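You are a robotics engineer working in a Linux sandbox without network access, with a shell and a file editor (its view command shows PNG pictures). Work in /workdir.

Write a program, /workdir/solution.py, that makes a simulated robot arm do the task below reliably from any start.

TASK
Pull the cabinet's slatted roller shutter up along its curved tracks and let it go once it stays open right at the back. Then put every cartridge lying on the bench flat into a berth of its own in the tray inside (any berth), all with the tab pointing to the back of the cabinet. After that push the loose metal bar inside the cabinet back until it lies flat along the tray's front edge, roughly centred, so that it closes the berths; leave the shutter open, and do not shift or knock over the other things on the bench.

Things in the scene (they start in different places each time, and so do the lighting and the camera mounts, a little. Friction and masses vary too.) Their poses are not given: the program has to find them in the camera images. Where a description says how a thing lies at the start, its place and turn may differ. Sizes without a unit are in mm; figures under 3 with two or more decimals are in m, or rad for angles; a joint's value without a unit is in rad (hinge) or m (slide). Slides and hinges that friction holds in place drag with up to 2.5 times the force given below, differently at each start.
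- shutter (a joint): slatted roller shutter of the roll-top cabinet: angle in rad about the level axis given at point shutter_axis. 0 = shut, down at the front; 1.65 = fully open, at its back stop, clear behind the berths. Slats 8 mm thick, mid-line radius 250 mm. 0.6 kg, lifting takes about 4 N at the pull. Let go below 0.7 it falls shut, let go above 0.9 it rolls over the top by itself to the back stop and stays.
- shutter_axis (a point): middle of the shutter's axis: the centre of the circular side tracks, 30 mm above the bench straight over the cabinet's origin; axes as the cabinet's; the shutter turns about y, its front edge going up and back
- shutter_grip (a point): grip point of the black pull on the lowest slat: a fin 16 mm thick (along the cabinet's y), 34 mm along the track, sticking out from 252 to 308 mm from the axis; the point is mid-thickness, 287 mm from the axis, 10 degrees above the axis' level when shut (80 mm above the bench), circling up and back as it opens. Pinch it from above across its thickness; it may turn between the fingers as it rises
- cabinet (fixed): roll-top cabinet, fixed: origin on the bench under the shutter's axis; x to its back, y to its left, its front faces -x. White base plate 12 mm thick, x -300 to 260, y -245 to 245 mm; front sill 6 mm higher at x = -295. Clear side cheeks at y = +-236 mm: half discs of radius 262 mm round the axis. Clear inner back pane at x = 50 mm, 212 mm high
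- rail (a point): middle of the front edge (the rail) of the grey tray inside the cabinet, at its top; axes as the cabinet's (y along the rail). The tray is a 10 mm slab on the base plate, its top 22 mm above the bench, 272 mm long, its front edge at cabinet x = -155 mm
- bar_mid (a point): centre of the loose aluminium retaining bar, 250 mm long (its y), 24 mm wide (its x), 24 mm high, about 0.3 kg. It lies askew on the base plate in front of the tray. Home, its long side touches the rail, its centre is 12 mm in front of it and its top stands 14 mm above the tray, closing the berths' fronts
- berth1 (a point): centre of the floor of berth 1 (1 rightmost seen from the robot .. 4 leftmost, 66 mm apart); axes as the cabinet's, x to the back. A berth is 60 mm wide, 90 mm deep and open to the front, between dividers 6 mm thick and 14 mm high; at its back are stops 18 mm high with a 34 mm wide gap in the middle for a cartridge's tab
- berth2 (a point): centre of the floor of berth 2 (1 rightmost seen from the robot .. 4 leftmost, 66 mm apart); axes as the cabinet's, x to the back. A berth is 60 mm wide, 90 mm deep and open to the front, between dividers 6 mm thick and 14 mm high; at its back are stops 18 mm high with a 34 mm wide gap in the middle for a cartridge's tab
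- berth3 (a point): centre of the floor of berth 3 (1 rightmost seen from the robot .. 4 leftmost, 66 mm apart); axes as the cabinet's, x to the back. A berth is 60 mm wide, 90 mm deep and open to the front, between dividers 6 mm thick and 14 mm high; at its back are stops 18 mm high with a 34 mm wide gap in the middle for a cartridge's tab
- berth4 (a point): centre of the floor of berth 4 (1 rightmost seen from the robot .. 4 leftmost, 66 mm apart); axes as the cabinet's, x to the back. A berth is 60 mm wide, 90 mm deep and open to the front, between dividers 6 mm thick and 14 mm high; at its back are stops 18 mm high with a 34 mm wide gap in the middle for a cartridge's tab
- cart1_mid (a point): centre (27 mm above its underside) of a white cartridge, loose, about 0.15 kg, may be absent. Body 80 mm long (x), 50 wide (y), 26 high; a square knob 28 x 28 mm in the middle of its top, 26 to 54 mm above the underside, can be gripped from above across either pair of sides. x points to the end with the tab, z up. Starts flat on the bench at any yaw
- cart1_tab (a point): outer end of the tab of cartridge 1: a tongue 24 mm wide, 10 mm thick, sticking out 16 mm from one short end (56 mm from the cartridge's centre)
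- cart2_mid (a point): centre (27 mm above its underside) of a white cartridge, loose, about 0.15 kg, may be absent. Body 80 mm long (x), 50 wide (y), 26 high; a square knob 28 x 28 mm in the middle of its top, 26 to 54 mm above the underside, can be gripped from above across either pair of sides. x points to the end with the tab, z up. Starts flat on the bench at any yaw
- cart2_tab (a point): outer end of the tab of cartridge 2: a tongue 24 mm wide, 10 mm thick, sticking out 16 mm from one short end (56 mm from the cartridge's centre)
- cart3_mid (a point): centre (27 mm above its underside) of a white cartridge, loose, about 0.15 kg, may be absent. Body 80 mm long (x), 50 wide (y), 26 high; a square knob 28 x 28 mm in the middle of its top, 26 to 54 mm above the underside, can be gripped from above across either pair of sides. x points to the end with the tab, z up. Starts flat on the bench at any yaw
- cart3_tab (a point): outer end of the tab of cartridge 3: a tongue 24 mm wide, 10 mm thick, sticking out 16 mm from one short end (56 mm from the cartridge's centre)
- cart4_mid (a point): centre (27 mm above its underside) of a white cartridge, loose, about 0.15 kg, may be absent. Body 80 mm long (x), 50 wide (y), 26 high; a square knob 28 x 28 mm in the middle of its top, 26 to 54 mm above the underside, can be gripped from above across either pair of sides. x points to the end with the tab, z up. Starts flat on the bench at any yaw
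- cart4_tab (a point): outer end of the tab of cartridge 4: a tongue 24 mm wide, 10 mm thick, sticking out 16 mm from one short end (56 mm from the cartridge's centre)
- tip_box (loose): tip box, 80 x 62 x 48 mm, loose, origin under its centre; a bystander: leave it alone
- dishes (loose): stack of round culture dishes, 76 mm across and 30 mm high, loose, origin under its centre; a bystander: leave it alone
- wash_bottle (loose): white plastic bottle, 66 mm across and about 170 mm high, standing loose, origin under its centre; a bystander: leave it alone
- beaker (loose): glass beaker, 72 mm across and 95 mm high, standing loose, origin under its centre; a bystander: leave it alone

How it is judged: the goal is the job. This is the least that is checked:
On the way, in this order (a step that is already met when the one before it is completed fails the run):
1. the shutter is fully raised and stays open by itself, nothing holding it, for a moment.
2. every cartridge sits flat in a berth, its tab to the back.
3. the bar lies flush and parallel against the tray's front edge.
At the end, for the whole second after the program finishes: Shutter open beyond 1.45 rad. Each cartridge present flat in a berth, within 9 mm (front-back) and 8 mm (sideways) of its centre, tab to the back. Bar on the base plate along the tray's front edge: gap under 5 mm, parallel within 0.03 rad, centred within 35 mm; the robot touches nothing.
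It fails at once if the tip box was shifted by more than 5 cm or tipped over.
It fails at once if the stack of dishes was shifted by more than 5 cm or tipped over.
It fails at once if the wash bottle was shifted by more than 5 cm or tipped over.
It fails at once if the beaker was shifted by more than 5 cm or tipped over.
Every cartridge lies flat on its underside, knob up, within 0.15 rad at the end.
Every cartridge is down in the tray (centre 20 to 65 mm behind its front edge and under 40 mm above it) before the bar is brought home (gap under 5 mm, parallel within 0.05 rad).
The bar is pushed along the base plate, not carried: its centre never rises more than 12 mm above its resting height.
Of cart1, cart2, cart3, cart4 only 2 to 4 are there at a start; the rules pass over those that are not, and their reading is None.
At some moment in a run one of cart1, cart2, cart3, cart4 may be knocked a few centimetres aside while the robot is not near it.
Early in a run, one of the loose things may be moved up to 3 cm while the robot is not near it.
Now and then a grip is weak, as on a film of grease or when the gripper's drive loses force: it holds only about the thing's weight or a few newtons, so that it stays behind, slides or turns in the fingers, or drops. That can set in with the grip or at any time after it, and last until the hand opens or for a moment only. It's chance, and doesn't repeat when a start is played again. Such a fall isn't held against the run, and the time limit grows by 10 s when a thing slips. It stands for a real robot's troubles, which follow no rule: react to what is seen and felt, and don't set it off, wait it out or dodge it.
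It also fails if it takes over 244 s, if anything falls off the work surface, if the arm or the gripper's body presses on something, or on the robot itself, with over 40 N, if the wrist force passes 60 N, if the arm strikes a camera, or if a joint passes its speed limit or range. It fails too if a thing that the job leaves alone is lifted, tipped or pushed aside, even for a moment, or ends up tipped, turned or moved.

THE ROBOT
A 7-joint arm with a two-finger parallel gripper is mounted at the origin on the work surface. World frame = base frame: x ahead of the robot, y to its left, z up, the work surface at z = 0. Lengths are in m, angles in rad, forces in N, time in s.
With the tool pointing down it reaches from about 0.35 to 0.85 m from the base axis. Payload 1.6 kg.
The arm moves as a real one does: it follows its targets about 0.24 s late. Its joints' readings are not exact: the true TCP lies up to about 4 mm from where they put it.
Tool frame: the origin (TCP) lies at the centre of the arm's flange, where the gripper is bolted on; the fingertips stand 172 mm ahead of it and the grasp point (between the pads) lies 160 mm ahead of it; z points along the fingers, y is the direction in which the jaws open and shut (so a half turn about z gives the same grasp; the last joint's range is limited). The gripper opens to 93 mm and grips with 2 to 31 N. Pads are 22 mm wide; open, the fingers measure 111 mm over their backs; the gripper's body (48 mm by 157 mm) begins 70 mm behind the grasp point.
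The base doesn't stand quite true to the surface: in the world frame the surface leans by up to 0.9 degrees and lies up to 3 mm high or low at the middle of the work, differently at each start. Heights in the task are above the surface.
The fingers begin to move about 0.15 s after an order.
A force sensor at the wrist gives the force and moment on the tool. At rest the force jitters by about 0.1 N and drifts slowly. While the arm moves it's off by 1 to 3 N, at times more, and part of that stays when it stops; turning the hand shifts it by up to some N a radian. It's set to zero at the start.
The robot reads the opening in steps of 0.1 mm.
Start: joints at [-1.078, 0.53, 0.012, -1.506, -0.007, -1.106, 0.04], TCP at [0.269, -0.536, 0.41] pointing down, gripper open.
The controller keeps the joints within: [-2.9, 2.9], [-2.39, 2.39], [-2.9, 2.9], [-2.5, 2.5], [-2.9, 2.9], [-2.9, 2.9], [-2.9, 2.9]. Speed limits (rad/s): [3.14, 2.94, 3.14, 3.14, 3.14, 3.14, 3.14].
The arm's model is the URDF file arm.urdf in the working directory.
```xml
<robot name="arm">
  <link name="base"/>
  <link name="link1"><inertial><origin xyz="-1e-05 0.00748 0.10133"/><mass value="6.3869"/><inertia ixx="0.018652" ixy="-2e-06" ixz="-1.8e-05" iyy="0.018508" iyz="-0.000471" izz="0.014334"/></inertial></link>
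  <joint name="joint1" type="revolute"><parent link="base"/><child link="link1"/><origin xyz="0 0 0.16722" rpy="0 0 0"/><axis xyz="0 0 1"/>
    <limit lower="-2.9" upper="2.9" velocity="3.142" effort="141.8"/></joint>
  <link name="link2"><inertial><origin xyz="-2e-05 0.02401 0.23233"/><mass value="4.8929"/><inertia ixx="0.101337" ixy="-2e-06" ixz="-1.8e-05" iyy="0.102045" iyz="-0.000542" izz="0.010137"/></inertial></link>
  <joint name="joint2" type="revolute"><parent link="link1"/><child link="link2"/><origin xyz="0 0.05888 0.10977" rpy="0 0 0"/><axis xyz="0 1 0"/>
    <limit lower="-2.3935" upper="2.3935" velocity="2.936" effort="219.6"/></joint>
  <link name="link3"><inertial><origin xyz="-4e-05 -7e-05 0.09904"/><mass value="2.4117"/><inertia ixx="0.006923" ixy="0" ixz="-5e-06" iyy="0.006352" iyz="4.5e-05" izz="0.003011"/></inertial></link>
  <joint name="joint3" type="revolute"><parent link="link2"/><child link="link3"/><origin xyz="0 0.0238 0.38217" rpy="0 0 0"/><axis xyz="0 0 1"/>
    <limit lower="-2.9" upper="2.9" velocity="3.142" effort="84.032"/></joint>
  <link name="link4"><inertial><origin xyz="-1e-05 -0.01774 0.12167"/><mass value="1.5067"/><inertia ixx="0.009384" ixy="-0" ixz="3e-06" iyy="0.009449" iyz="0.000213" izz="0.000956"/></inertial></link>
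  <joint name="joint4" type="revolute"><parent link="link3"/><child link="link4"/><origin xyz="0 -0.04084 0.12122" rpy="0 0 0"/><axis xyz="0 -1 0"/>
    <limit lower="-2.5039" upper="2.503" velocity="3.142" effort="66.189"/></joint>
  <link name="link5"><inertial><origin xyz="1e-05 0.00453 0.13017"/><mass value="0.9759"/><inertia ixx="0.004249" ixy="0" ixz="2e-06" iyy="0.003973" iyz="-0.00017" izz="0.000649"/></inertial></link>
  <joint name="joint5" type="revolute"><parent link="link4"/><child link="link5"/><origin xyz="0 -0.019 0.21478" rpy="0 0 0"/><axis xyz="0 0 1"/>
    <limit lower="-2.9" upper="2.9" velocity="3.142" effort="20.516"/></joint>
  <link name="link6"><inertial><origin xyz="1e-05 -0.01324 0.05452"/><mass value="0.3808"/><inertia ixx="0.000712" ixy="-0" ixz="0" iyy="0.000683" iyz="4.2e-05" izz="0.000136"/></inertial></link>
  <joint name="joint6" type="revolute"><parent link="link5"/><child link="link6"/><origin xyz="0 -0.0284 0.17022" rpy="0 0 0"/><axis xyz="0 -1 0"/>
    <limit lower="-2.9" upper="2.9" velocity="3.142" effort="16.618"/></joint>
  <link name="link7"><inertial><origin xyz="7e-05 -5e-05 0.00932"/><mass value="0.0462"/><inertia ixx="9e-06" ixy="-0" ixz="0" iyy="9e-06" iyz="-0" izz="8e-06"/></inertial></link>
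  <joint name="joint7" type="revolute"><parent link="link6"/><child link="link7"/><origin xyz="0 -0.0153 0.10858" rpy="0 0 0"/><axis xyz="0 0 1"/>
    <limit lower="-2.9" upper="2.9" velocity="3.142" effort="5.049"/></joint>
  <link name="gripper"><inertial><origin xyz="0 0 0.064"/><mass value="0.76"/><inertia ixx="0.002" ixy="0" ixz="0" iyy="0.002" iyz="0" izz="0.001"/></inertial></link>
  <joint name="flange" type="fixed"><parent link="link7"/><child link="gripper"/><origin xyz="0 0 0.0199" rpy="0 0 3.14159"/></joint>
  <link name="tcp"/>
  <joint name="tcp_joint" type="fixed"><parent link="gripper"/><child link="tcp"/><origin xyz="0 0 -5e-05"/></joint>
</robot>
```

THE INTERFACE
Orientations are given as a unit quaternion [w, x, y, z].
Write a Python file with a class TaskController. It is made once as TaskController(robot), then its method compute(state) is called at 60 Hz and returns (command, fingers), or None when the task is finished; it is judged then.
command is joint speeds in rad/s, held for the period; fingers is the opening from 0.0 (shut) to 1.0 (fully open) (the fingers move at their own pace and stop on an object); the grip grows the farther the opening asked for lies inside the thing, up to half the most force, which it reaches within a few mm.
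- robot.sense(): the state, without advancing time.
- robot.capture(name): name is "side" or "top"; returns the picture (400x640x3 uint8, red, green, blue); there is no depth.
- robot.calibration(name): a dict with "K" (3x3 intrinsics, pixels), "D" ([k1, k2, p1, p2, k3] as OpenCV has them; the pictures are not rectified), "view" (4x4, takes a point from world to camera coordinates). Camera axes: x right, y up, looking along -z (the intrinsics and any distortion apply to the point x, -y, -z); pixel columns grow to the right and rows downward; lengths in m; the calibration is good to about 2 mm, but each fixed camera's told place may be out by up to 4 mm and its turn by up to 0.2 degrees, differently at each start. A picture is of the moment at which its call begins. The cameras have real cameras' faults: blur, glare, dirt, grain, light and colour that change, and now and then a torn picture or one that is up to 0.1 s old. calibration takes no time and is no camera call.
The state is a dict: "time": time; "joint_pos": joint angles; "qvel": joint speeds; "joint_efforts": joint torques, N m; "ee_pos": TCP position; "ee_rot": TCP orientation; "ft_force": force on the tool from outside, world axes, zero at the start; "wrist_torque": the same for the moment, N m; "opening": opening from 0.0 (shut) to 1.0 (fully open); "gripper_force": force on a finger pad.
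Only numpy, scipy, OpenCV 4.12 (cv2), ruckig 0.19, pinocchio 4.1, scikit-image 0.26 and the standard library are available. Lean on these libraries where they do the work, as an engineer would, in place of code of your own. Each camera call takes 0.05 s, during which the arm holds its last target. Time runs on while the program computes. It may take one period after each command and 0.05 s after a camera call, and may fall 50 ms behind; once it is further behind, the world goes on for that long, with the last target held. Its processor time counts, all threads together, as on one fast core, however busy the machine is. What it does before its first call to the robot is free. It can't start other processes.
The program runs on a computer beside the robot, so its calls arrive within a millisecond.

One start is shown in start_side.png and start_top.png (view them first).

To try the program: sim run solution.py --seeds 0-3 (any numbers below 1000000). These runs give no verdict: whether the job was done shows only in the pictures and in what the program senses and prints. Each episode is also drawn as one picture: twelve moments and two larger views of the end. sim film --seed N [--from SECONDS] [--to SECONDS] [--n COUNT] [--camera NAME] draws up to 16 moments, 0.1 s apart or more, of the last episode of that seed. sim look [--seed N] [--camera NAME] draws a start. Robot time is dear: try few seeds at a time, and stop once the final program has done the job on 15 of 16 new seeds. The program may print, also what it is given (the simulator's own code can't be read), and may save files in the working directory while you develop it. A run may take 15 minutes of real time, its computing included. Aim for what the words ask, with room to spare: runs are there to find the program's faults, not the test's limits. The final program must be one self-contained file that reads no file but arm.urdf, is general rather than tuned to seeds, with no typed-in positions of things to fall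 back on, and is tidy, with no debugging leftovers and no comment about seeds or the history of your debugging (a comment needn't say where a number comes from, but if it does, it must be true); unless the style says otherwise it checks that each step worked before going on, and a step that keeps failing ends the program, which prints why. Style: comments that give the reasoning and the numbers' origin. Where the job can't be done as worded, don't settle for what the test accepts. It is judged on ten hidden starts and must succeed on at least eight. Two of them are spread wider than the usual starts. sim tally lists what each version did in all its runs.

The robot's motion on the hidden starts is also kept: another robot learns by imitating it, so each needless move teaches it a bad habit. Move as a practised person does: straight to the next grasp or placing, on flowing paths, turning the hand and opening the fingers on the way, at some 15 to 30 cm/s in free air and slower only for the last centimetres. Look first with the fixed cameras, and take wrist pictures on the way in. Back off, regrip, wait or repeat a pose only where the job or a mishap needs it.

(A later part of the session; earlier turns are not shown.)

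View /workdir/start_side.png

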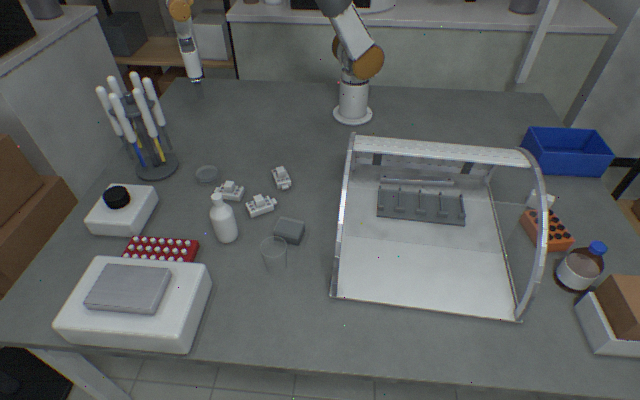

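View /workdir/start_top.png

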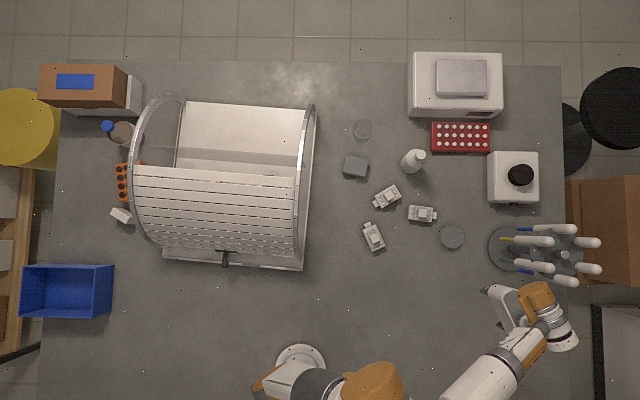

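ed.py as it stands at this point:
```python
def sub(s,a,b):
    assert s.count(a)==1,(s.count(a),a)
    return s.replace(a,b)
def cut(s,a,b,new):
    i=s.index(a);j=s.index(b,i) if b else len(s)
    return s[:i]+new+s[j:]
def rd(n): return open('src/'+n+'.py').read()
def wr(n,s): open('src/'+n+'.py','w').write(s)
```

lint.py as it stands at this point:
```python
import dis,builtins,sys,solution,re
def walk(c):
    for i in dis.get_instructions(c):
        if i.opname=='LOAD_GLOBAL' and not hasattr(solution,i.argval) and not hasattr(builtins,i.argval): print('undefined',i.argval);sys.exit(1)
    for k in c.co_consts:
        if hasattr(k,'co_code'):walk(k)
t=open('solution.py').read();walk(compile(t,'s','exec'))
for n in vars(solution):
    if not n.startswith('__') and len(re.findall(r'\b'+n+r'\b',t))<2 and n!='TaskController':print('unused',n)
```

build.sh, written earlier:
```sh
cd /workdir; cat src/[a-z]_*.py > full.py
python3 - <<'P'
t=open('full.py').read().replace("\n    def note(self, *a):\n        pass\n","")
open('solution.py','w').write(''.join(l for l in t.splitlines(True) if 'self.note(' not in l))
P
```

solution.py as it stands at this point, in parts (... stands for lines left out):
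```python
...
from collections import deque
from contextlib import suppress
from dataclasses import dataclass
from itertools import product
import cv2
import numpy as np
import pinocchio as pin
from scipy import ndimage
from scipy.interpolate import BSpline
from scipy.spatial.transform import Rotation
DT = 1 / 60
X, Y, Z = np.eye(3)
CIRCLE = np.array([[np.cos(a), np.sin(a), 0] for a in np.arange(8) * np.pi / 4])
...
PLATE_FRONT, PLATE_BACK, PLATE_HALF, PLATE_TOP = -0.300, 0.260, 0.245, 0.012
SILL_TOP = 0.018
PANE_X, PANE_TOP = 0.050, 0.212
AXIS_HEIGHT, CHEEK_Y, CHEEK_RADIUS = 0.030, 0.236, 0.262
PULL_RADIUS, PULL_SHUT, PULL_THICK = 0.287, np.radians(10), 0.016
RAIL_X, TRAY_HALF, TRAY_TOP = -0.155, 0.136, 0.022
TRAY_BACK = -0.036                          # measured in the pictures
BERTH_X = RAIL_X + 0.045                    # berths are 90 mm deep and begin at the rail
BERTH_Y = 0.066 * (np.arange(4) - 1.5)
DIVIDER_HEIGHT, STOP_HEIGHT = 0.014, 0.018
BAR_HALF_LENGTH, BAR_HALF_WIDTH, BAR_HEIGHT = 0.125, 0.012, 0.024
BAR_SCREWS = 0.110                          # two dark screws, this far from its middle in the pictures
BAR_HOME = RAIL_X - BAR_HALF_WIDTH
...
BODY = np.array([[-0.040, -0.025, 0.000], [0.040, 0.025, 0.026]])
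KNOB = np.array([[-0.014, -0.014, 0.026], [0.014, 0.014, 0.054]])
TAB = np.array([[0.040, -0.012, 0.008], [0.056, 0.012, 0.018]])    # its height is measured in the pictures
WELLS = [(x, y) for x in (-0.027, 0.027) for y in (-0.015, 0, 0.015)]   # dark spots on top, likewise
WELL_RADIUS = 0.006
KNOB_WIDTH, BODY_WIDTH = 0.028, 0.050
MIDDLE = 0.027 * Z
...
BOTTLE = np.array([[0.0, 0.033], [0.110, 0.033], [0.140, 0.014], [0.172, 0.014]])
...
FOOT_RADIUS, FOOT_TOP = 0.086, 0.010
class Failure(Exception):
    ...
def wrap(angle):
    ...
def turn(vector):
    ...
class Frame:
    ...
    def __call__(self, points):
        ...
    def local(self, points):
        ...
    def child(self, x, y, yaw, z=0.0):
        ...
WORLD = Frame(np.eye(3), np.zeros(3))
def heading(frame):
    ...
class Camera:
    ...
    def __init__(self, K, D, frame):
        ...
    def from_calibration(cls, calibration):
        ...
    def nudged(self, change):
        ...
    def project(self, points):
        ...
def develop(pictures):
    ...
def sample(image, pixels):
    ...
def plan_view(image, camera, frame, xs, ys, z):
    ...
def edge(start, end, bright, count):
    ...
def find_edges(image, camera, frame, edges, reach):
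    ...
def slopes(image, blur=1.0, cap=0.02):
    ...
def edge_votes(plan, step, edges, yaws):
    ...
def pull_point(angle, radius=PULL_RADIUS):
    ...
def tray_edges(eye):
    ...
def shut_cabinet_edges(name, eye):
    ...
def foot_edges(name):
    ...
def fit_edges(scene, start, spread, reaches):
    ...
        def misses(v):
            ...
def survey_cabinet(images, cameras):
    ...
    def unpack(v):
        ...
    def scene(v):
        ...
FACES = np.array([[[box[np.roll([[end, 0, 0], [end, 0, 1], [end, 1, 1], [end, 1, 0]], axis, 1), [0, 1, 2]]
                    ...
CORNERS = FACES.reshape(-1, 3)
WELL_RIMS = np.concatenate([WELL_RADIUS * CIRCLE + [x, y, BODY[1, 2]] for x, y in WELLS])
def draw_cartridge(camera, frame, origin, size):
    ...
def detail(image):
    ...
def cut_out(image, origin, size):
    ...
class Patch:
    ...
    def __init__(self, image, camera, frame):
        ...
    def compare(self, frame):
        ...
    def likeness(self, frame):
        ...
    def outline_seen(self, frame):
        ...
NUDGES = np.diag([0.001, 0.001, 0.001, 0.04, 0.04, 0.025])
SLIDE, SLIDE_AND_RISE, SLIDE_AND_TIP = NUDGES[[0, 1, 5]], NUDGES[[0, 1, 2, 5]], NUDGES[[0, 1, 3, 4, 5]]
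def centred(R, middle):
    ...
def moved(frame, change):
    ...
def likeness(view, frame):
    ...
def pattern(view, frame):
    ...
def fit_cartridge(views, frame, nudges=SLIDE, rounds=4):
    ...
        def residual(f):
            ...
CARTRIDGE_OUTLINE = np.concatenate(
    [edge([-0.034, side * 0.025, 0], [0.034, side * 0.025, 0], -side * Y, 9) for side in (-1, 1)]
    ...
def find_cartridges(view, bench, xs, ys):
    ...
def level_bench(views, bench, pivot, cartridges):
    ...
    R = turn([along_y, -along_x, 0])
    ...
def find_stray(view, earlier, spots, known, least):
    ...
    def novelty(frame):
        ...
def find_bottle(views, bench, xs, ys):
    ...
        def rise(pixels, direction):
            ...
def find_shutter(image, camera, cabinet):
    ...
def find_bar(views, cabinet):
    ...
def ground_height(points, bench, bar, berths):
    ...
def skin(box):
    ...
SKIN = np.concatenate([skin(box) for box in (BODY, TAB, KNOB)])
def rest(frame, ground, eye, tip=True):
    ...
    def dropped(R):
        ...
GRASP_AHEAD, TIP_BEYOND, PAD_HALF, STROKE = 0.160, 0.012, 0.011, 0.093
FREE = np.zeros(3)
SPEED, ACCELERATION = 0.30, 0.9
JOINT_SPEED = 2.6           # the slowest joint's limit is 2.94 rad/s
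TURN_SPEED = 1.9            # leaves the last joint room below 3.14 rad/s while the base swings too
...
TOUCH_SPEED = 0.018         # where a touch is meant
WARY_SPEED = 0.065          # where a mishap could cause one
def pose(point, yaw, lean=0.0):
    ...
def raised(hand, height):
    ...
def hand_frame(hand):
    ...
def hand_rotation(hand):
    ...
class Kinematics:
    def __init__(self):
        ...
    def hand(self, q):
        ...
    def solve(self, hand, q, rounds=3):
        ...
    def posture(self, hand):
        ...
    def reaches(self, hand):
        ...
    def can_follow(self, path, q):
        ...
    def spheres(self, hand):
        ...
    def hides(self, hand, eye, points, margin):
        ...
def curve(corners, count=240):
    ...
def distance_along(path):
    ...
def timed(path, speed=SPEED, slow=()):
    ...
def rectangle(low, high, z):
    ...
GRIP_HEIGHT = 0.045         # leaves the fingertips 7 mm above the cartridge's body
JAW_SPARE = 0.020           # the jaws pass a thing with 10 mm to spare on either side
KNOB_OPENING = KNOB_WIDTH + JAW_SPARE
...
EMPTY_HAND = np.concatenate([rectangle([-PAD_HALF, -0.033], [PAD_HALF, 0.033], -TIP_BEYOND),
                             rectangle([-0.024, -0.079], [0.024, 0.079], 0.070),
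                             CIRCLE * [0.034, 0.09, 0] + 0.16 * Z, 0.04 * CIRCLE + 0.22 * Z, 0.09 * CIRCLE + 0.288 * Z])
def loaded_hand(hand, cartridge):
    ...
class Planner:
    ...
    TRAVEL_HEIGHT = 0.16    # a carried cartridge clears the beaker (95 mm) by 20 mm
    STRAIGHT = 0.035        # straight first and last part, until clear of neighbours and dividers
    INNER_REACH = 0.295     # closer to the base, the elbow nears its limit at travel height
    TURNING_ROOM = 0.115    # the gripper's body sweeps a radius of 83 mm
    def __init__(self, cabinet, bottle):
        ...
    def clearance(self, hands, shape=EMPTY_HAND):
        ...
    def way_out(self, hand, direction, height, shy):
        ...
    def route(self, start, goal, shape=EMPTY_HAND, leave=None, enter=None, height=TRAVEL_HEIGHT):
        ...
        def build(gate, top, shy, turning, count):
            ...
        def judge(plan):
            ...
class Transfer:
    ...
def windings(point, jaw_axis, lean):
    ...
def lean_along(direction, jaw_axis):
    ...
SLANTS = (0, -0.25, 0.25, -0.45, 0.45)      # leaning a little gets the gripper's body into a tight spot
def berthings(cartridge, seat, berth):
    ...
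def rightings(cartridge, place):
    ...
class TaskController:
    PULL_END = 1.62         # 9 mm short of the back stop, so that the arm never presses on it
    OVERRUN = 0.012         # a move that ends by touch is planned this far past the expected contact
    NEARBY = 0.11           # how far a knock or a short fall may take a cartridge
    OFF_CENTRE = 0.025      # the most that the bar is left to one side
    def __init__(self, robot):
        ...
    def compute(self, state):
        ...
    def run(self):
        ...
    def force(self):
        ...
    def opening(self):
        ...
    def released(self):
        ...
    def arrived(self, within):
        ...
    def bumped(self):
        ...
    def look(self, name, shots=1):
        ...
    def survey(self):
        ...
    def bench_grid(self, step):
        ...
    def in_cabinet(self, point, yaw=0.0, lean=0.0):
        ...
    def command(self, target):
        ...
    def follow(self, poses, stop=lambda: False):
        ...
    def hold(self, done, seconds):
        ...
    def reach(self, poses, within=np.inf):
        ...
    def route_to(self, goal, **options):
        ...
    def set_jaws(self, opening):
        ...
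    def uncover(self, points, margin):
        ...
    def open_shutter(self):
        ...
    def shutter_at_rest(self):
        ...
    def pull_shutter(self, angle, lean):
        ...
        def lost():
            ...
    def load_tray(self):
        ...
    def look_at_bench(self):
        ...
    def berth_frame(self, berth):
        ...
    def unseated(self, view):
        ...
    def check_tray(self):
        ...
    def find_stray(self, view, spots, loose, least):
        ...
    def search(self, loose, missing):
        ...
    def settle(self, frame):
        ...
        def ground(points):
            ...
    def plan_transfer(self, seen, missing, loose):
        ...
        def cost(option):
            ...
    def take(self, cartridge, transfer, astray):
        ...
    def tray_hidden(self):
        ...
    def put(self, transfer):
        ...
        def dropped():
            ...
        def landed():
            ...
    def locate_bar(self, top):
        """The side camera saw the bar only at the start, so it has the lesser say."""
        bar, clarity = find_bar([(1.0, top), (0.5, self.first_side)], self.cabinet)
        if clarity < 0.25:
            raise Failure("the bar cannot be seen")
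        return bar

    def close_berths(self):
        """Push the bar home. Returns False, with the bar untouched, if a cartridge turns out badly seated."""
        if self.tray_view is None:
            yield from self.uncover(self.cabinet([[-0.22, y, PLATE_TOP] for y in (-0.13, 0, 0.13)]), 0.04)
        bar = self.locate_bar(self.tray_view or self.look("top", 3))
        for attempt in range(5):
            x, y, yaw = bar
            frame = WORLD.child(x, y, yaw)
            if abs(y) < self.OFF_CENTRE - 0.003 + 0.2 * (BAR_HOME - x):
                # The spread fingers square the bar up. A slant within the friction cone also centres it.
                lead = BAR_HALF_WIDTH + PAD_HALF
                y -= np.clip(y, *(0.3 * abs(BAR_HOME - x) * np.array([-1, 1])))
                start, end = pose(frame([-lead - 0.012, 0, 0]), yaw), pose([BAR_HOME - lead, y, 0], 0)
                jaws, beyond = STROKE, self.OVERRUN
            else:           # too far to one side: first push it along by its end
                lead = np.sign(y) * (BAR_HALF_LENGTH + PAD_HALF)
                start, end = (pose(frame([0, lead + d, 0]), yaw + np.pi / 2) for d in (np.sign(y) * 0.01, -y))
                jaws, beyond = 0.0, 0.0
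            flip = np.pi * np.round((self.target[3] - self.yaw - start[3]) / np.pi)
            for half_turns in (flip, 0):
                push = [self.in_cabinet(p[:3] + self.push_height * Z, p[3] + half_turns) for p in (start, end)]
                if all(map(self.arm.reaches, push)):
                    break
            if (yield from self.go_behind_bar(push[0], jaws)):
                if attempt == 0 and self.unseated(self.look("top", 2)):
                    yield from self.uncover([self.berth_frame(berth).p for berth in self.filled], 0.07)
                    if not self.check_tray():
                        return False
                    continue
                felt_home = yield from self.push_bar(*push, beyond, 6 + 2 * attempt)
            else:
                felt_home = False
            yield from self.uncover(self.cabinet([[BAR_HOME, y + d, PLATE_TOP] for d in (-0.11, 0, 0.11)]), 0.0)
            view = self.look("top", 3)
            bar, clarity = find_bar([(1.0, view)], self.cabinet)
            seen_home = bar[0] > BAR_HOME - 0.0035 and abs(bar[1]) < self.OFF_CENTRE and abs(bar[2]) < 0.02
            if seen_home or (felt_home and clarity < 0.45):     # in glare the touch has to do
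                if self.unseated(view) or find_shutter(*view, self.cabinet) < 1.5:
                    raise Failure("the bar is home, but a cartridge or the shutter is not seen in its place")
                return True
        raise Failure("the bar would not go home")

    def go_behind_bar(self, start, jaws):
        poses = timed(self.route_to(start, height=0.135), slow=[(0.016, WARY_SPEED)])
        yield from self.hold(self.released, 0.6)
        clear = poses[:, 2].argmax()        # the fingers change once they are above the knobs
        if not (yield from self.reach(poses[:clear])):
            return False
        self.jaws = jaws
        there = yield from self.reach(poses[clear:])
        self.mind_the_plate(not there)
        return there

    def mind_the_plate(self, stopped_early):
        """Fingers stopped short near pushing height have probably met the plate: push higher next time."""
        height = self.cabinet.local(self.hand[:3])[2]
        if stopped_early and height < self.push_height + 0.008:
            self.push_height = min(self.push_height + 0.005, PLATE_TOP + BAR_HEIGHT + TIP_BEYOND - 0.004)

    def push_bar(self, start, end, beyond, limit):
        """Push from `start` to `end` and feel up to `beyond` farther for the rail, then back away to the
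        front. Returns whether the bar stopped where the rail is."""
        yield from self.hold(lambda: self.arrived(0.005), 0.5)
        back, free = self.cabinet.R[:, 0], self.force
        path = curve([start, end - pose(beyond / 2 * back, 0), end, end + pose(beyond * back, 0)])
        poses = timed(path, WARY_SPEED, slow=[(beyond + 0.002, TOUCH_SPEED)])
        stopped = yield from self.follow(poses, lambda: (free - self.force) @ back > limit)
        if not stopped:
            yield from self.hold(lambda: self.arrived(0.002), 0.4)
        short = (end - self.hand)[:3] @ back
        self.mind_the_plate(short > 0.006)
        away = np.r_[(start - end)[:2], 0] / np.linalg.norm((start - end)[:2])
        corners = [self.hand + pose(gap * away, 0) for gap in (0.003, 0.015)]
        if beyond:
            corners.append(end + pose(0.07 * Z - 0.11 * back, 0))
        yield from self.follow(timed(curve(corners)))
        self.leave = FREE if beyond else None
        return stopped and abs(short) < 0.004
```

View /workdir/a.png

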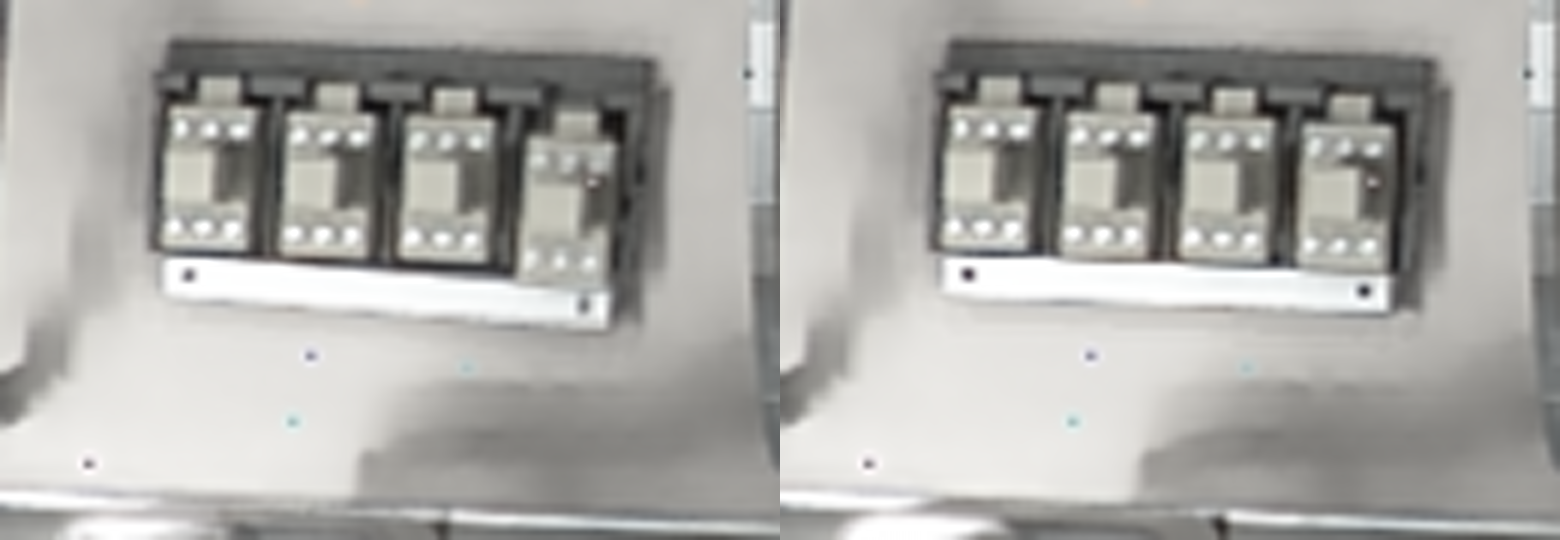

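```bash
cd /workdir; python3 - <<'E'
from ed import *
s=rd('f_job')
s=cut(s,"    def close_berths(","    def go_behind_bar",'''    def bar_is_home(self, bar):
        return bar[0] > BAR_HOME - 0.003 and abs(bar[1]) < self.OFF_CENTRE and abs(bar[2]) < 0.02

    def uncover_tray(self, front, margin):
        """Show the cabinet's floor from the berths forward to x = `front`."""
        yield from self.uncover(self.cabinet(list(product((front, BERTH_X), (-0.11, 0, 0.11), [PLATE_TOP]))), margin)

    def close_berths(self):
        """Push the bar home and check the whole job. Returns False if a cartridge needs seating again."""
        if self.tray_view is None:
            yield from self.uncover_tray(-0.22, 0.02)
            if not self.check_tray():
                return False
        bar = self.locate_bar(self.tray_view)
        for attempt in range(5):
            if self.bar_is_home(bar):
                return True
            start, end, homewards = self.plan_push(bar)
            felt_home = False
            if (yield from self.go_behind_bar(start, STROKE if homewards else 0.0)):
                # The last cartridge shows only now that the hand is in front of the tray.
                if attempt == 0 and self.unseated(self.look("top", 2)):
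                    yield from self.uncover_tray(RAIL_X, 0.05)
                    if not self.check_tray():
                        return False
                    continue
                felt_home = yield from self.push_bar(start, end, homewards, 6 + 2 * attempt)
            yield from self.uncover_tray(BAR_HOME, 0.0)
            seated = self.check_tray()
            bar, clarity = find_bar([(1.0, self.tray_view)], self.cabinet)
            self.note('bar after', bar * 1e3, clarity, felt_home)
            if not seated:
                return False
            if felt_home and clarity < 0.45:    # in glare the touch has to do
                return True
        if not self.bar_is_home(bar):
            raise Failure("the bar would not go home")
        return True

    def plan_push(self, bar):
        """Hand poses at the start and the end of the next push, and whether it takes the bar home."""
        x, y, yaw = bar
        frame, travel = WORLD.child(x, y, yaw), abs(BAR_HOME - x)
        homewards = abs(y) < self.OFF_CENTRE - 0.003 + 0.2 * travel
        if homewards:       # the spread fingers square it up, and a slant within the friction cone centres it
            lead = BAR_HALF_WIDTH + PAD_HALF
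            ends = [pose(frame([-lead - 0.012, 0, 0]), yaw),
                    pose([BAR_HOME - lead, y - np.clip(y, -0.3 * travel, 0.3 * travel), 0], 0)]
        else:               # too far to one side: first push it along by its end
            lead = np.sign(y) * (BAR_HALF_LENGTH + PAD_HALF)
            ends = [pose(frame([0, lead + d, 0]), yaw + np.pi / 2) for d in (np.sign(y) * 0.01, -y)]
        for flip in sorted((-np.pi, 0, np.pi), key=lambda a: abs(self.yaw + ends[0][3] + a - self.target[3])):
            start, end = (self.in_cabinet(p[:3] + self.push_height * Z, p[3] + flip) for p in ends)
            if self.arm.reaches(start) and self.arm.reaches(end):
                return start, end, homewards
        raise Failure("the bar lies out of reach")

''')
s=cut(s,"    def push_bar(","    def note(",'''    def push_bar(self, start, end, homewards, limit):
        """Push until the force passes `limit` (sliding the bar was measured at about 1 N), then back away.
        Returns whether the bar stopped where the rail is."""
        yield from self.hold(lambda: self.arrived(0.005), 0.5)
        forward, free = (end - start)[:3] / np.linalg.norm((end - start)[:3]), self.force
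        back = self.cabinet.R[:, 0]
        beyond = self.OVERRUN * homewards
        path = curve([start, end - pose(beyond / 2 * back, 0), end, end + pose(beyond * back, 0)])
        poses = timed(path, WARY_SPEED, slow=[(beyond + 0.002, TOUCH_SPEED)])
        stopped = yield from self.follow(poses, lambda: (free - self.force) @ forward > limit)
        if not stopped:
            yield from self.hold(lambda: self.arrived(0.002), 0.4)
        short = (end - self.hand)[:3] @ forward
        self.note('push', stopped, short * 1e3, self.force - free)
        self.mind_the_plate(short > 0.006)
        corners = [self.hand - pose(gap * forward, 0) for gap in (0.003, 0.015)]
        if homewards:       # far enough to the front for the top camera to see the bar
            corners.append(end + pose(0.07 * Z - 0.11 * back, 0))
        yield from self.follow(timed(curve(corners)))
        self.leave = FREE if homewards else None
        return homewards and stopped and abs(short) < 0.004

''')
wr('f_job',s)
E
bash build.sh; python3 lint.py; wc -l solution.py; awk 'length>120{print FILENAME": "FNR}' solution.py; sed -n '/^# The job/,$p' solution.py | head -420
```

```text
1447 solution.py
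solution.py: 565
solution.py: 805
# The job
# ---------------------------------------------------------------------------------------------

@dataclass
class Transfer:
    """How one cartridge is to be moved."""
    take: np.ndarray
    put: np.ndarray
    width: float
    berth: int | None       # None if it is only set upright on the bench
    approach: np.ndarray = None
    carry: np.ndarray = None


def windings(point, jaw_axis, lean):
    """The hand poses with the jaws along an axis that lie within, or nearly within, the last joint's range."""
    yaw, bearing = np.arctan2(jaw_axis[0], -jaw_axis[1]), np.arctan2(point[1], point[0])
    return [pose(point, a, lean) for a in yaw + 2 * np.pi * np.arange(-1, 2) if abs(bearing - a) < 3.3]


def lean_along(direction, jaw_axis):
    """The lean that lines the hand up with a direction."""
    return np.arctan2(-direction @ np.cross(Z, jaw_axis), direction[2])


SLANTS = (0, -0.25, 0.25, -0.45, 0.45)      # leaning a little gets the gripper's body into a tight spot


def berthings(cartridge, seat, berth):
    """Ways to move an upright cartridge to its seat, as (drawback counted in rad of turning, Transfer).
    The jaws centre a thing along their own axis and a berth is tightest sideways, so a grip across the
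    cartridge's width is preferred."""
    for jaw, slant in product((Y, -Y, X, -X), SLANTS):
        axis = cartridge.R @ jaw
        tilt = lean_along(cartridge.R[:, 2], axis)
        point = (GRIP_HEIGHT + 0.003 * (slant != 0)) * Z        # a slanted pad's corner hangs lower
        for take, put in product(windings(cartridge(point), axis, slant + tilt * (abs(tilt) > 0.06)),
                                 windings(seat(point), seat.R @ jaw, slant)):
            yield 4 * abs(jaw[0]) + 15 * abs(axis[2]) + 25 * abs(slant), Transfer(take, put, KNOB_WIDTH, berth)


def rightings(cartridge, place):
    """Ways to take a toppled cartridge from above and set it down with the hand leaning far over, so that
    it tips the rest of the way. One that lies knob down is first stood on its blunt end."""
    if cartridge.R[2, 2] > -0.4:        # it falls flat from up to 55 degrees, going by its centre of volume
        point, up, width, slack, jaws = GRIP_HEIGHT * Z, Z, KNOB_WIDTH, 0.55, (Y, -Y, X, -X)
    else:                               # and onto its end from up to 12 degrees
        point, up, width, slack, jaws = np.array([0.012, 0, 0.011]), X, BODY_WIDTH, 0.05, (Y, -Y)
    for jaw, lean, heading_off in product(jaws, SLANTS, (0, -0.5, 0.5, -2.5, 2.5)):
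        axis = cartridge.R @ jaw
        if abs(axis[2]) > 0.6:
            continue
        needed = lean - lean_along(cartridge.R @ up, axis)
        needed -= np.clip(needed, -slack, slack)
        final = np.clip(needed, -1.1, 1.1)                      # any more and the gripper's body hangs too low
        across = turn((np.arctan2(place[1], place[0]) + heading_off) * Z) @ -Y
        for take, put in product(windings(cartridge(point), axis, lean), windings(place, across, final)):
            lowest = hand_frame(put)(hand_frame(take).local(cartridge(CORNERS)))[:, 2].min()
            drawback = 15 * abs(axis[2]) + 8 * abs(lean) + 100 * abs(needed - final)
            yield drawback, Transfer(take, raised(put, place[2] - lowest), width, None)


class TaskController:
    PULL_END = 1.62         # 9 mm short of the back stop, so that the arm never presses on it
    OVERRUN = 0.012         # a move that ends by touch is planned this far past the expected contact
    NEARBY = 0.11           # how far a knock or a short fall may take a cartridge
    OFF_CENTRE = 0.025      # the most that the bar is left to one side

    def __init__(self, robot):
        cv2.setNumThreads(1)
        self.robot = robot
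        self.arm = Kinematics()
        self.forces = deque(maxlen=3)
        self.jaws = STROKE
        self.leave = FREE                   # the way out of the present pose (see Planner.route)
        self.arm_offset = np.zeros(3)       # where the arm feels the cabinet to be, less where it is seen
        self.filled = set()                 # berths
        self.failed_grips = []
        self.push_height = PLATE_TOP + BAR_HEIGHT / 2 + TIP_BEYOND      # fingertips half way up the bar
        self.lost_at = None                 # where a cartridge last went astray,
        self.lost_within = self.NEARBY      # and how far from there it may be
        self.empty_tray_image = None
        self.tray_view = None               # the last clear look into the cabinet, while it holds good
        self.job = self.run()

    def compute(self, state):
        self.state = state
        self.hand = self.arm.hand(np.asarray(state["joint_pos"]))
        self.forces.append(state["ft_force"])
        try:
            return next(self.job, None)
        except Failure as failure:
            print(f"Stopped: {failure}.")
            return None

    def run(self):
        self.joints, self.target = np.array(self.state["joint_pos"]), self.hand     # the arm trails these
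        self.survey()
        yield from self.open_shutter()
        for _ in range(4):
            yield from self.load_tray()
            if (yield from self.close_berths()):
                print(f"Done: {len(self.filled)} cartridges are berthed, the bar is home and the shutter is open.")
                return
        raise Failure("the cartridges would not stay seated")

    # ----- Senses -----

    @property
    def force(self):
        return np.mean(self.forces, 0)

    @property
    def opening(self):
        return self.state["opening"] * STROKE

    def released(self):
        return self.opening > self.jaws - 0.012

    def closed_on(self, width):
        return abs(self.opening - width) < 0.002 and self.state["gripper_force"] > 1

    def arrived(self, within):
        return np.linalg.norm(self.hand[:3] - self.target[:3]) < within

    def bumped(self):
        return np.linalg.norm(self.state["ft_force"]) > 12      # well above the sensor's error in motion

    def look(self, name, shots=1):
        return develop([self.robot.capture(name) for _ in range(shots)]), self.cameras[name]

    def survey(self):
        self.cameras = {n: Camera.from_calibration(self.robot.calibration(n)) for n in ("top", "side")}
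        images = {n: self.look(n, 3)[0] for n in self.cameras}
        self.cabinet, self.cameras = survey_cabinet(images, self.cameras)
        views = self.first_top, self.first_side = [(images[n], camera) for n, camera in self.cameras.items()]
        self.yaw = heading(self.cabinet)
        self.bench = self.cabinet.child(*self.cabinet.local([0, 0, 0])[:2], -self.yaw)
        self.planner = Planner(self.cabinet, find_bottle(views, self.bench, *self.bench_grid(0.005)))
        self.first_places = find_cartridges(self.first_top, self.bench, *self.bench_grid(0.003))
        self.count = len(self.first_places)
        self.bench = level_bench(views, self.bench, self.cabinet.p, self.first_places)

    def bench_grid(self, step):
        """The bench within the arm's reach, on the roomier side of the cabinet."""
        ys = np.arange(-0.68, 0.68, step)
        return np.arange(0.18, 0.92, step), ys[(self.cabinet.p[1] - ys) * np.sign(self.cabinet.p[1]) > 0.18]

    def in_cabinet(self, point, yaw=0.0, lean=0.0):
        return pose(self.cabinet(point + self.arm_offset), self.yaw + yaw, lean)

    # ----- Moves -----

    def command(self, target):
        self.target = target
        speeds = (self.arm.solve(target, self.joints) - self.joints) / DT
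        self.limited = np.abs(speeds).max() > JOINT_SPEED
        if self.limited:
            speeds *= JOINT_SPEED / np.abs(speeds).max()
        self.joints = self.joints + speeds * DT
        return speeds, self.jaws / STROKE

    def follow(self, poses, stop=lambda: False):
        """Play timed poses; returns True if `stop` cut them short."""
        for target in poses:
            if stop():
                return True
            for _ in range(10):             # where a joint cannot keep up, the path waits for it
                yield self.command(target)
                if not self.limited:
                    break
        return False

    def hold(self, done, seconds):
        """Keep the target until `done`, at most so long; returns whether it came true."""
        return (yield from self.follow([self.target] * int(seconds / DT), done))

    def reach(self, poses, within=np.inf):
        """Follow poses through free air and let the arm catch up. If the hand meets something instead,
        take the pressure off and return False."""
        self.leave = None
        if not (yield from self.follow(poses, self.bumped)):
            yield from self.hold(lambda: self.arrived(within) or self.bumped(), 1.0)
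        if not self.bumped():
            return True
        print("The hand met something on its way.")
        away = self.state["ft_force"] / np.linalg.norm(self.state["ft_force"])
        self.target = self.hand + pose(0.004 * away, 0)
        yield from self.hold(lambda: False, 0.25)
        return False

    def route_to(self, goal, **options):
        return self.planner.route(self.target, goal, leave=self.leave, **options)

    def set_jaws(self, opening):
        """Order the fingers; they take about 0.3 s, which is when the cameras are read."""
        self.jaws = opening
        yield self.command(self.target)

    def uncover(self, points, margin):
        """If the arm hides these points from the top camera, make the shortest move that shows them."""
        points, eye = np.atleast_2d(points), self.cameras["top"].frame.p
        if self.arm.hides(self.target, eye, points, margin):
            x, y, z, yaw, _ = self.target
            twist = np.clip(np.arctan2(y, x) - yaw, -2.6, 2.6)
            places = [pose([r * np.cos(b), r * np.sin(b), max(z, Planner.TRAVEL_HEIGHT)], b - twist)
                      for r, b in product(np.arange(0.33, 0.58, 0.04), np.arange(-1.1, 1.3, 0.1))]
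            for place in sorted(places, key=lambda p: np.linalg.norm(p[:3] - self.target[:3])):
                if self.planner.clearance(place)[0] > 0.03 and not self.arm.hides(place, eye, points, margin):
                    if (yield from self.reach(timed(self.route_to(place, enter=FREE)))):
                        self.leave = FREE
                    break
        yield from self.hold(lambda: self.arrived(0.01), 1.0)

    # ----- Shutter -----

    def open_shutter(self):
        # Far back the hand leans, just enough to keep the elbow from stretching.
        end = self.cabinet(pull_point(self.PULL_END)) + 0.02 * (X + Z)
        lean = next((a for a in np.arange(0, 0.8, 0.1) if self.arm.reaches(pose(end, self.yaw, a))), 0.8)
        angle = 0.0
        for _ in range(6):
            let_go_at = yield from self.pull_shutter(angle, lean)
            if let_go_at > 1.5:
                break
            print(f"The pull was lost at {let_go_at:.2f} rad.")
            if angle + 0.02 < let_go_at < 0.55:
                angle = 0.0                 # from so low it falls shut
                continue
            yield from self.uncover(self.cabinet([pull_point(a) for a in np.linspace(0, 1.65, 12)]), 0.03)
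            angle = yield from self.shutter_at_rest()
            if angle > 1.5:
                break
        else:
            raise Failure("the shutter would not open")
        self.planner.shutter_open = True

    def shutter_at_rest(self):
        angle = np.inf
        for _ in range(15):
            before, angle = angle, find_shutter(*self.look("top", 3), self.cabinet)
            if abs(angle - before) < 0.01:
                break
            yield from self.hold(lambda: False, 0.15)
        return angle

    def pull_shutter(self, angle, lean):
        """Take the pull at `angle` and lead it to the back. Returns the angle up to which it was held."""
        arc = np.array([self.in_cabinet(pull_point(a), lean=lean * (a / self.PULL_END) ** 2)
                        for a in np.linspace(angle, self.PULL_END, 200)])
        track = [(angle, 0.0)]

        def lost():
            if self.opening < PULL_THICK / 2 or np.linalg.norm(self.force) > 40:
                return True
            # The arm is soft (about 2 N/mm measured), so the pull draws it into the cabinet's mid-plane;
            # what the fingers are held apart by adds to that.
            x, y, z = self.cabinet.local(self.hand[:3])
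            pried = max(self.opening - PULL_THICK, 0) / 2 * np.sign(self.force @ self.cabinet.R[:, 1])
            track.append((np.arctan2(z - AXIS_HEIGHT, -x) - PULL_SHUT, y + pried))
            return False

        self.jaws = KNOB_OPENING
        if (yield from self.reach(timed(self.route_to(arc[0]), slow=[(0, 0.04)]), 0.007)):
            self.jaws = 0.0
            yield from self.hold(lambda: self.opening < PULL_THICK + 0.004, 0.7)
            if not (yield from self.follow(timed(arc, 0.2), lost)):
                yield from self.hold(lambda: lost() or self.arrived(0.012), 0.5)
        low = [y for a, y in track if 0.05 < a < 0.6]       # the part of the arc nearest the tray's height
        if len(low) > 10:
            self.arm_offset = np.median(low) * Y
        yield from self.set_jaws(KNOB_OPENING)
        held_to = track[-1][0]
        # At the back the fingers slide off forwards, which is their way on; elsewhere straight outwards.
        outwards = pull_point(held_to, 1) - pull_point(held_to, 0)
        self.leave = self.cabinet.R @ (0.6 * Z - X if held_to > 1.5 else outwards + 0.3 * Z)
        return held_to

    # ----- Cartridges -----

    def load_tray(self):
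        for _ in range(16):
            loose = self.look_at_bench()
            self.count = min(max(self.count, len(self.filled) + len(loose), 2), 4)
            missing = self.count - len(self.filled)
            if not missing:
                return
            astray = len(loose) < missing or self.lost_at is not None
            if astray:
                cartridge = yield from self.search(loose, missing)
                if abs(self.cabinet.local(cartridge.p)[1]) < PLATE_HALF:
                    self.tray_view = None   # it may have shifted the bar
            else:
                # Front ones first and far berths first: the load then passes over no other cartridge.
                cartridge = min(loose, key=lambda frame: self.cabinet.local(frame.p)[0])
            self.lost_at, self.lost_within = None, self.NEARBY
            transfer = self.plan_transfer(cartridge, missing, loose)
            if not ((yield from self.take(cartridge, transfer, astray)) and (yield from self.put(transfer))):
                yield from self.set_jaws(transfer.width + JAW_SPARE)
            if self.lost_at is not None:
                yield from self.hold(self.released, 0.6)
                yield from self.uncover(self.lost_at, self.lost_within)
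        raise Failure("the cartridges would not all go into the tray")

    def look_at_bench(self):
        """The cartridges lying flat beside the cabinet; also follows the bottle, which may get moved."""
        self.top, self.side = self.look("top", 2), self.look("side")
        near = np.arange(-0.045, 0.046, 0.003)
        x, y, _ = self.bench.local(self.planner.bottle)
        self.planner.bottle = find_bottle([self.top, self.side], self.bench, x + near, y + near)
        return find_cartridges(self.top, self.bench, *self.bench_grid(0.003))

    def berth_frame(self, berth):
        return self.cabinet.child(BERTH_X, BERTH_Y[berth], 0, TRAY_TOP)

    def unseated(self, view):
        """The berths counted as filled that do not show a cartridge lying true."""
        faulty = []
        for berth in sorted(self.filled):
            seat = self.berth_frame(berth)
            frame = fit_cartridge([view], seat)
            x, y, _ = seat.local(frame.p)
            # A berth has 5 mm of play: farther out, the cartridge is up on a divider or a stop, or juts out.
            if not (-0.008 < x < 0.0065 and abs(y) < 0.0065 and abs(wrap(heading(frame) - self.yaw)) < 0.14
                    and likeness(view, frame) > max(0.25, likeness(view, frame.child(0, 0, np.pi)))):
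                faulty.append(berth)
        return faulty

    def check_tray(self):
        """Whether all is well in the tray. A badly seated cartridge counts as astray from here on."""
        self.tray_view = self.look("top", 2)
        faulty = self.unseated(self.tray_view) and self.unseated(self.look("top", 3))   # a picture may be torn
        if faulty:
            print(f"The cartridge in berth {faulty[0] + 1} is not seated.")
            self.filled.remove(faulty[0])
            self.lost_at = self.berth_frame(faulty[0]).p
        return not faulty

    def find_stray(self, view, spots, loose, least):
        earlier = [image for image in (self.first_top[0], self.empty_tray_image) if image is not None]
        return find_stray(view, earlier, spots, loose + [self.berth_frame(berth) for berth in self.filled], least)

    def search(self, loose, missing):
        """Find the cartridge that was dropped, knocked or badly seated: first where it was lost, then over
        the whole bench and cabinet, with the arm and its shadow well out of the way."""
        found = None
        areas = [self.cabinet(list(product((-0.35, -0.18, -0.01), ys, [0]))) for ys in
                 ((-0.32, -0.49, -0.66), (-0.16, 0, 0.16))]
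        if self.lost_at is not None:
            if len(loose) >= missing:
                return self.settle(min(loose, key=lambda frame: np.linalg.norm(frame.p - self.lost_at)))
            spots = self.lost_at + (0.1 * CIRCLE[1::2] if self.lost_within > self.NEARBY else np.zeros((1, 3)))
            found = self.find_stray(self.top, spots, loose, 0.33)
            areas.sort(key=lambda area: np.linalg.norm(area - self.lost_at, axis=1).min())
        while found is None:
            if not areas:
                raise Failure("a cartridge went astray and cannot be seen")
            spots = areas.pop(0)
            yield from self.uncover(spots, 0.08)
            loose = self.look_at_bench()
            if len(loose) >= missing:
                return self.settle(min(loose, key=lambda frame: self.cabinet.local(frame.p)[0]))
            found = self.find_stray(self.top, spots, loose, 0.22)
        if abs(found.R[2, 2]) > 0.7:
            # Knob up and knob down have the same outline, but the underside is plain. If that reading has
            # led to two failed grips, the other one gets its turn.
            knob_up = (pattern(self.top, found) > 0.06) == (self.failures_at(found) % 4 < 2)
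            if knob_up != (found.R[2, 2] > 0):
                found = fit_cartridge([self.top], centred(found.R @ turn(np.pi * X), found(MIDDLE)), SLIDE_AND_TIP, 10)
        return self.settle(found)

    def settle(self, frame):
        """Work out a stray cartridge's height and tilt, which the top camera shows poorly, from what it lies on."""
        eye = self.cameras["top"].frame.p
        inside = abs(self.cabinet.local(frame.p)[1]) < PLATE_HALF
        bar = self.locate_bar(self.top) if inside else (BAR_HOME, 0, 0)
        bench = self.cabinet.local(frame.p)[2] - self.bench.local(frame.p)[2]

        def ground(points):
            points = self.cabinet.local(points)
            return ground_height(points, bench, bar, list(self.filled)) - points[:, 2]

        seen = rest(frame, ground, eye, tip=False)
        # 3 mm either way decides whether it is up on an edge, so each case is tried against the picture.
        resting = [rest(Frame(seen.R, seen.p + shift), ground, eye) for shift in (FREE, *0.003 * CIRCLE[1::2])]
        frame = max((fit_cartridge([self.top], f) for f in resting), key=lambda f: likeness(self.top, f))
        if likeness(self.top, seen) > likeness(self.top, frame) + 0.15:
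            frame = seen                    # it leans on something else
        if inside:
            return frame
        # On the bench it may lie on top of a bystander, which the side camera can tell.
        sight = (eye - frame.p) / (eye - frame.p)[2]
        higher = max((Frame(frame.R, frame.p + rise * sight) for rise in np.arange(0.008, 0.06, 0.003)),
                     key=lambda f: likeness(self.side, f))
        clearly = likeness(self.side, higher) > max(likeness(self.side, frame) + 0.2, 0.35)
        return higher if clearly and self.failures_at(frame) % 2 == 0 else frame

    def failures_at(self, frame):
        return sum(np.linalg.norm((grip[:3] - frame(MIDDLE))[:2]) < 0.03 for grip in self.failed_grips)

    def plan_transfer(self, seen, missing, loose):
        """The grip and the set-down that need the least turning and keep clear of cheek and bottle."""
        cartridge = Frame(seen.R, seen.p + self.arm_offset)
        if cartridge.R[2, 2] > 0.7:
            free = [b for b in range(4) if b not in self.filled]
            berth = free[:missing][-1]
            if abs(self.cabinet.local(cartridge.p)[1]) < TRAY_HALF:
                berth = min(free, key=lambda b: np.linalg.norm(self.berth_frame(b).p - cartridge.p))
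            # 1 mm forward of the berth's middle, since the front is open and the back has stops.
            options = berthings(cartridge, self.berth_frame(berth).child(-0.001, self.arm_offset[1], 0), berth)
        else:       # where a cartridge lay at first there is room to right one
            places = [f.p for f in self.first_places if all(np.linalg.norm(f.p - g.p) > 0.065 for g in loose)]
            options = rightings(cartridge, min(places, key=np.linalg.norm, default=cartridge.p * [1, 1, 0]))

        def cost(option):
            drawback, transfer = option
            take, put = transfer.take, transfer.put
            gap = self.planner.clearance([take, put]).min()
            turning = abs(take[3] - self.target[3]) + abs(put[3] - take[3]) + 0.3 * abs(put[3] - self.yaw)
            failed = sum(np.linalg.norm(take[:3] - old[:3]) < 0.01 and abs(np.sin(take[3] - old[3])) < 0.3
```

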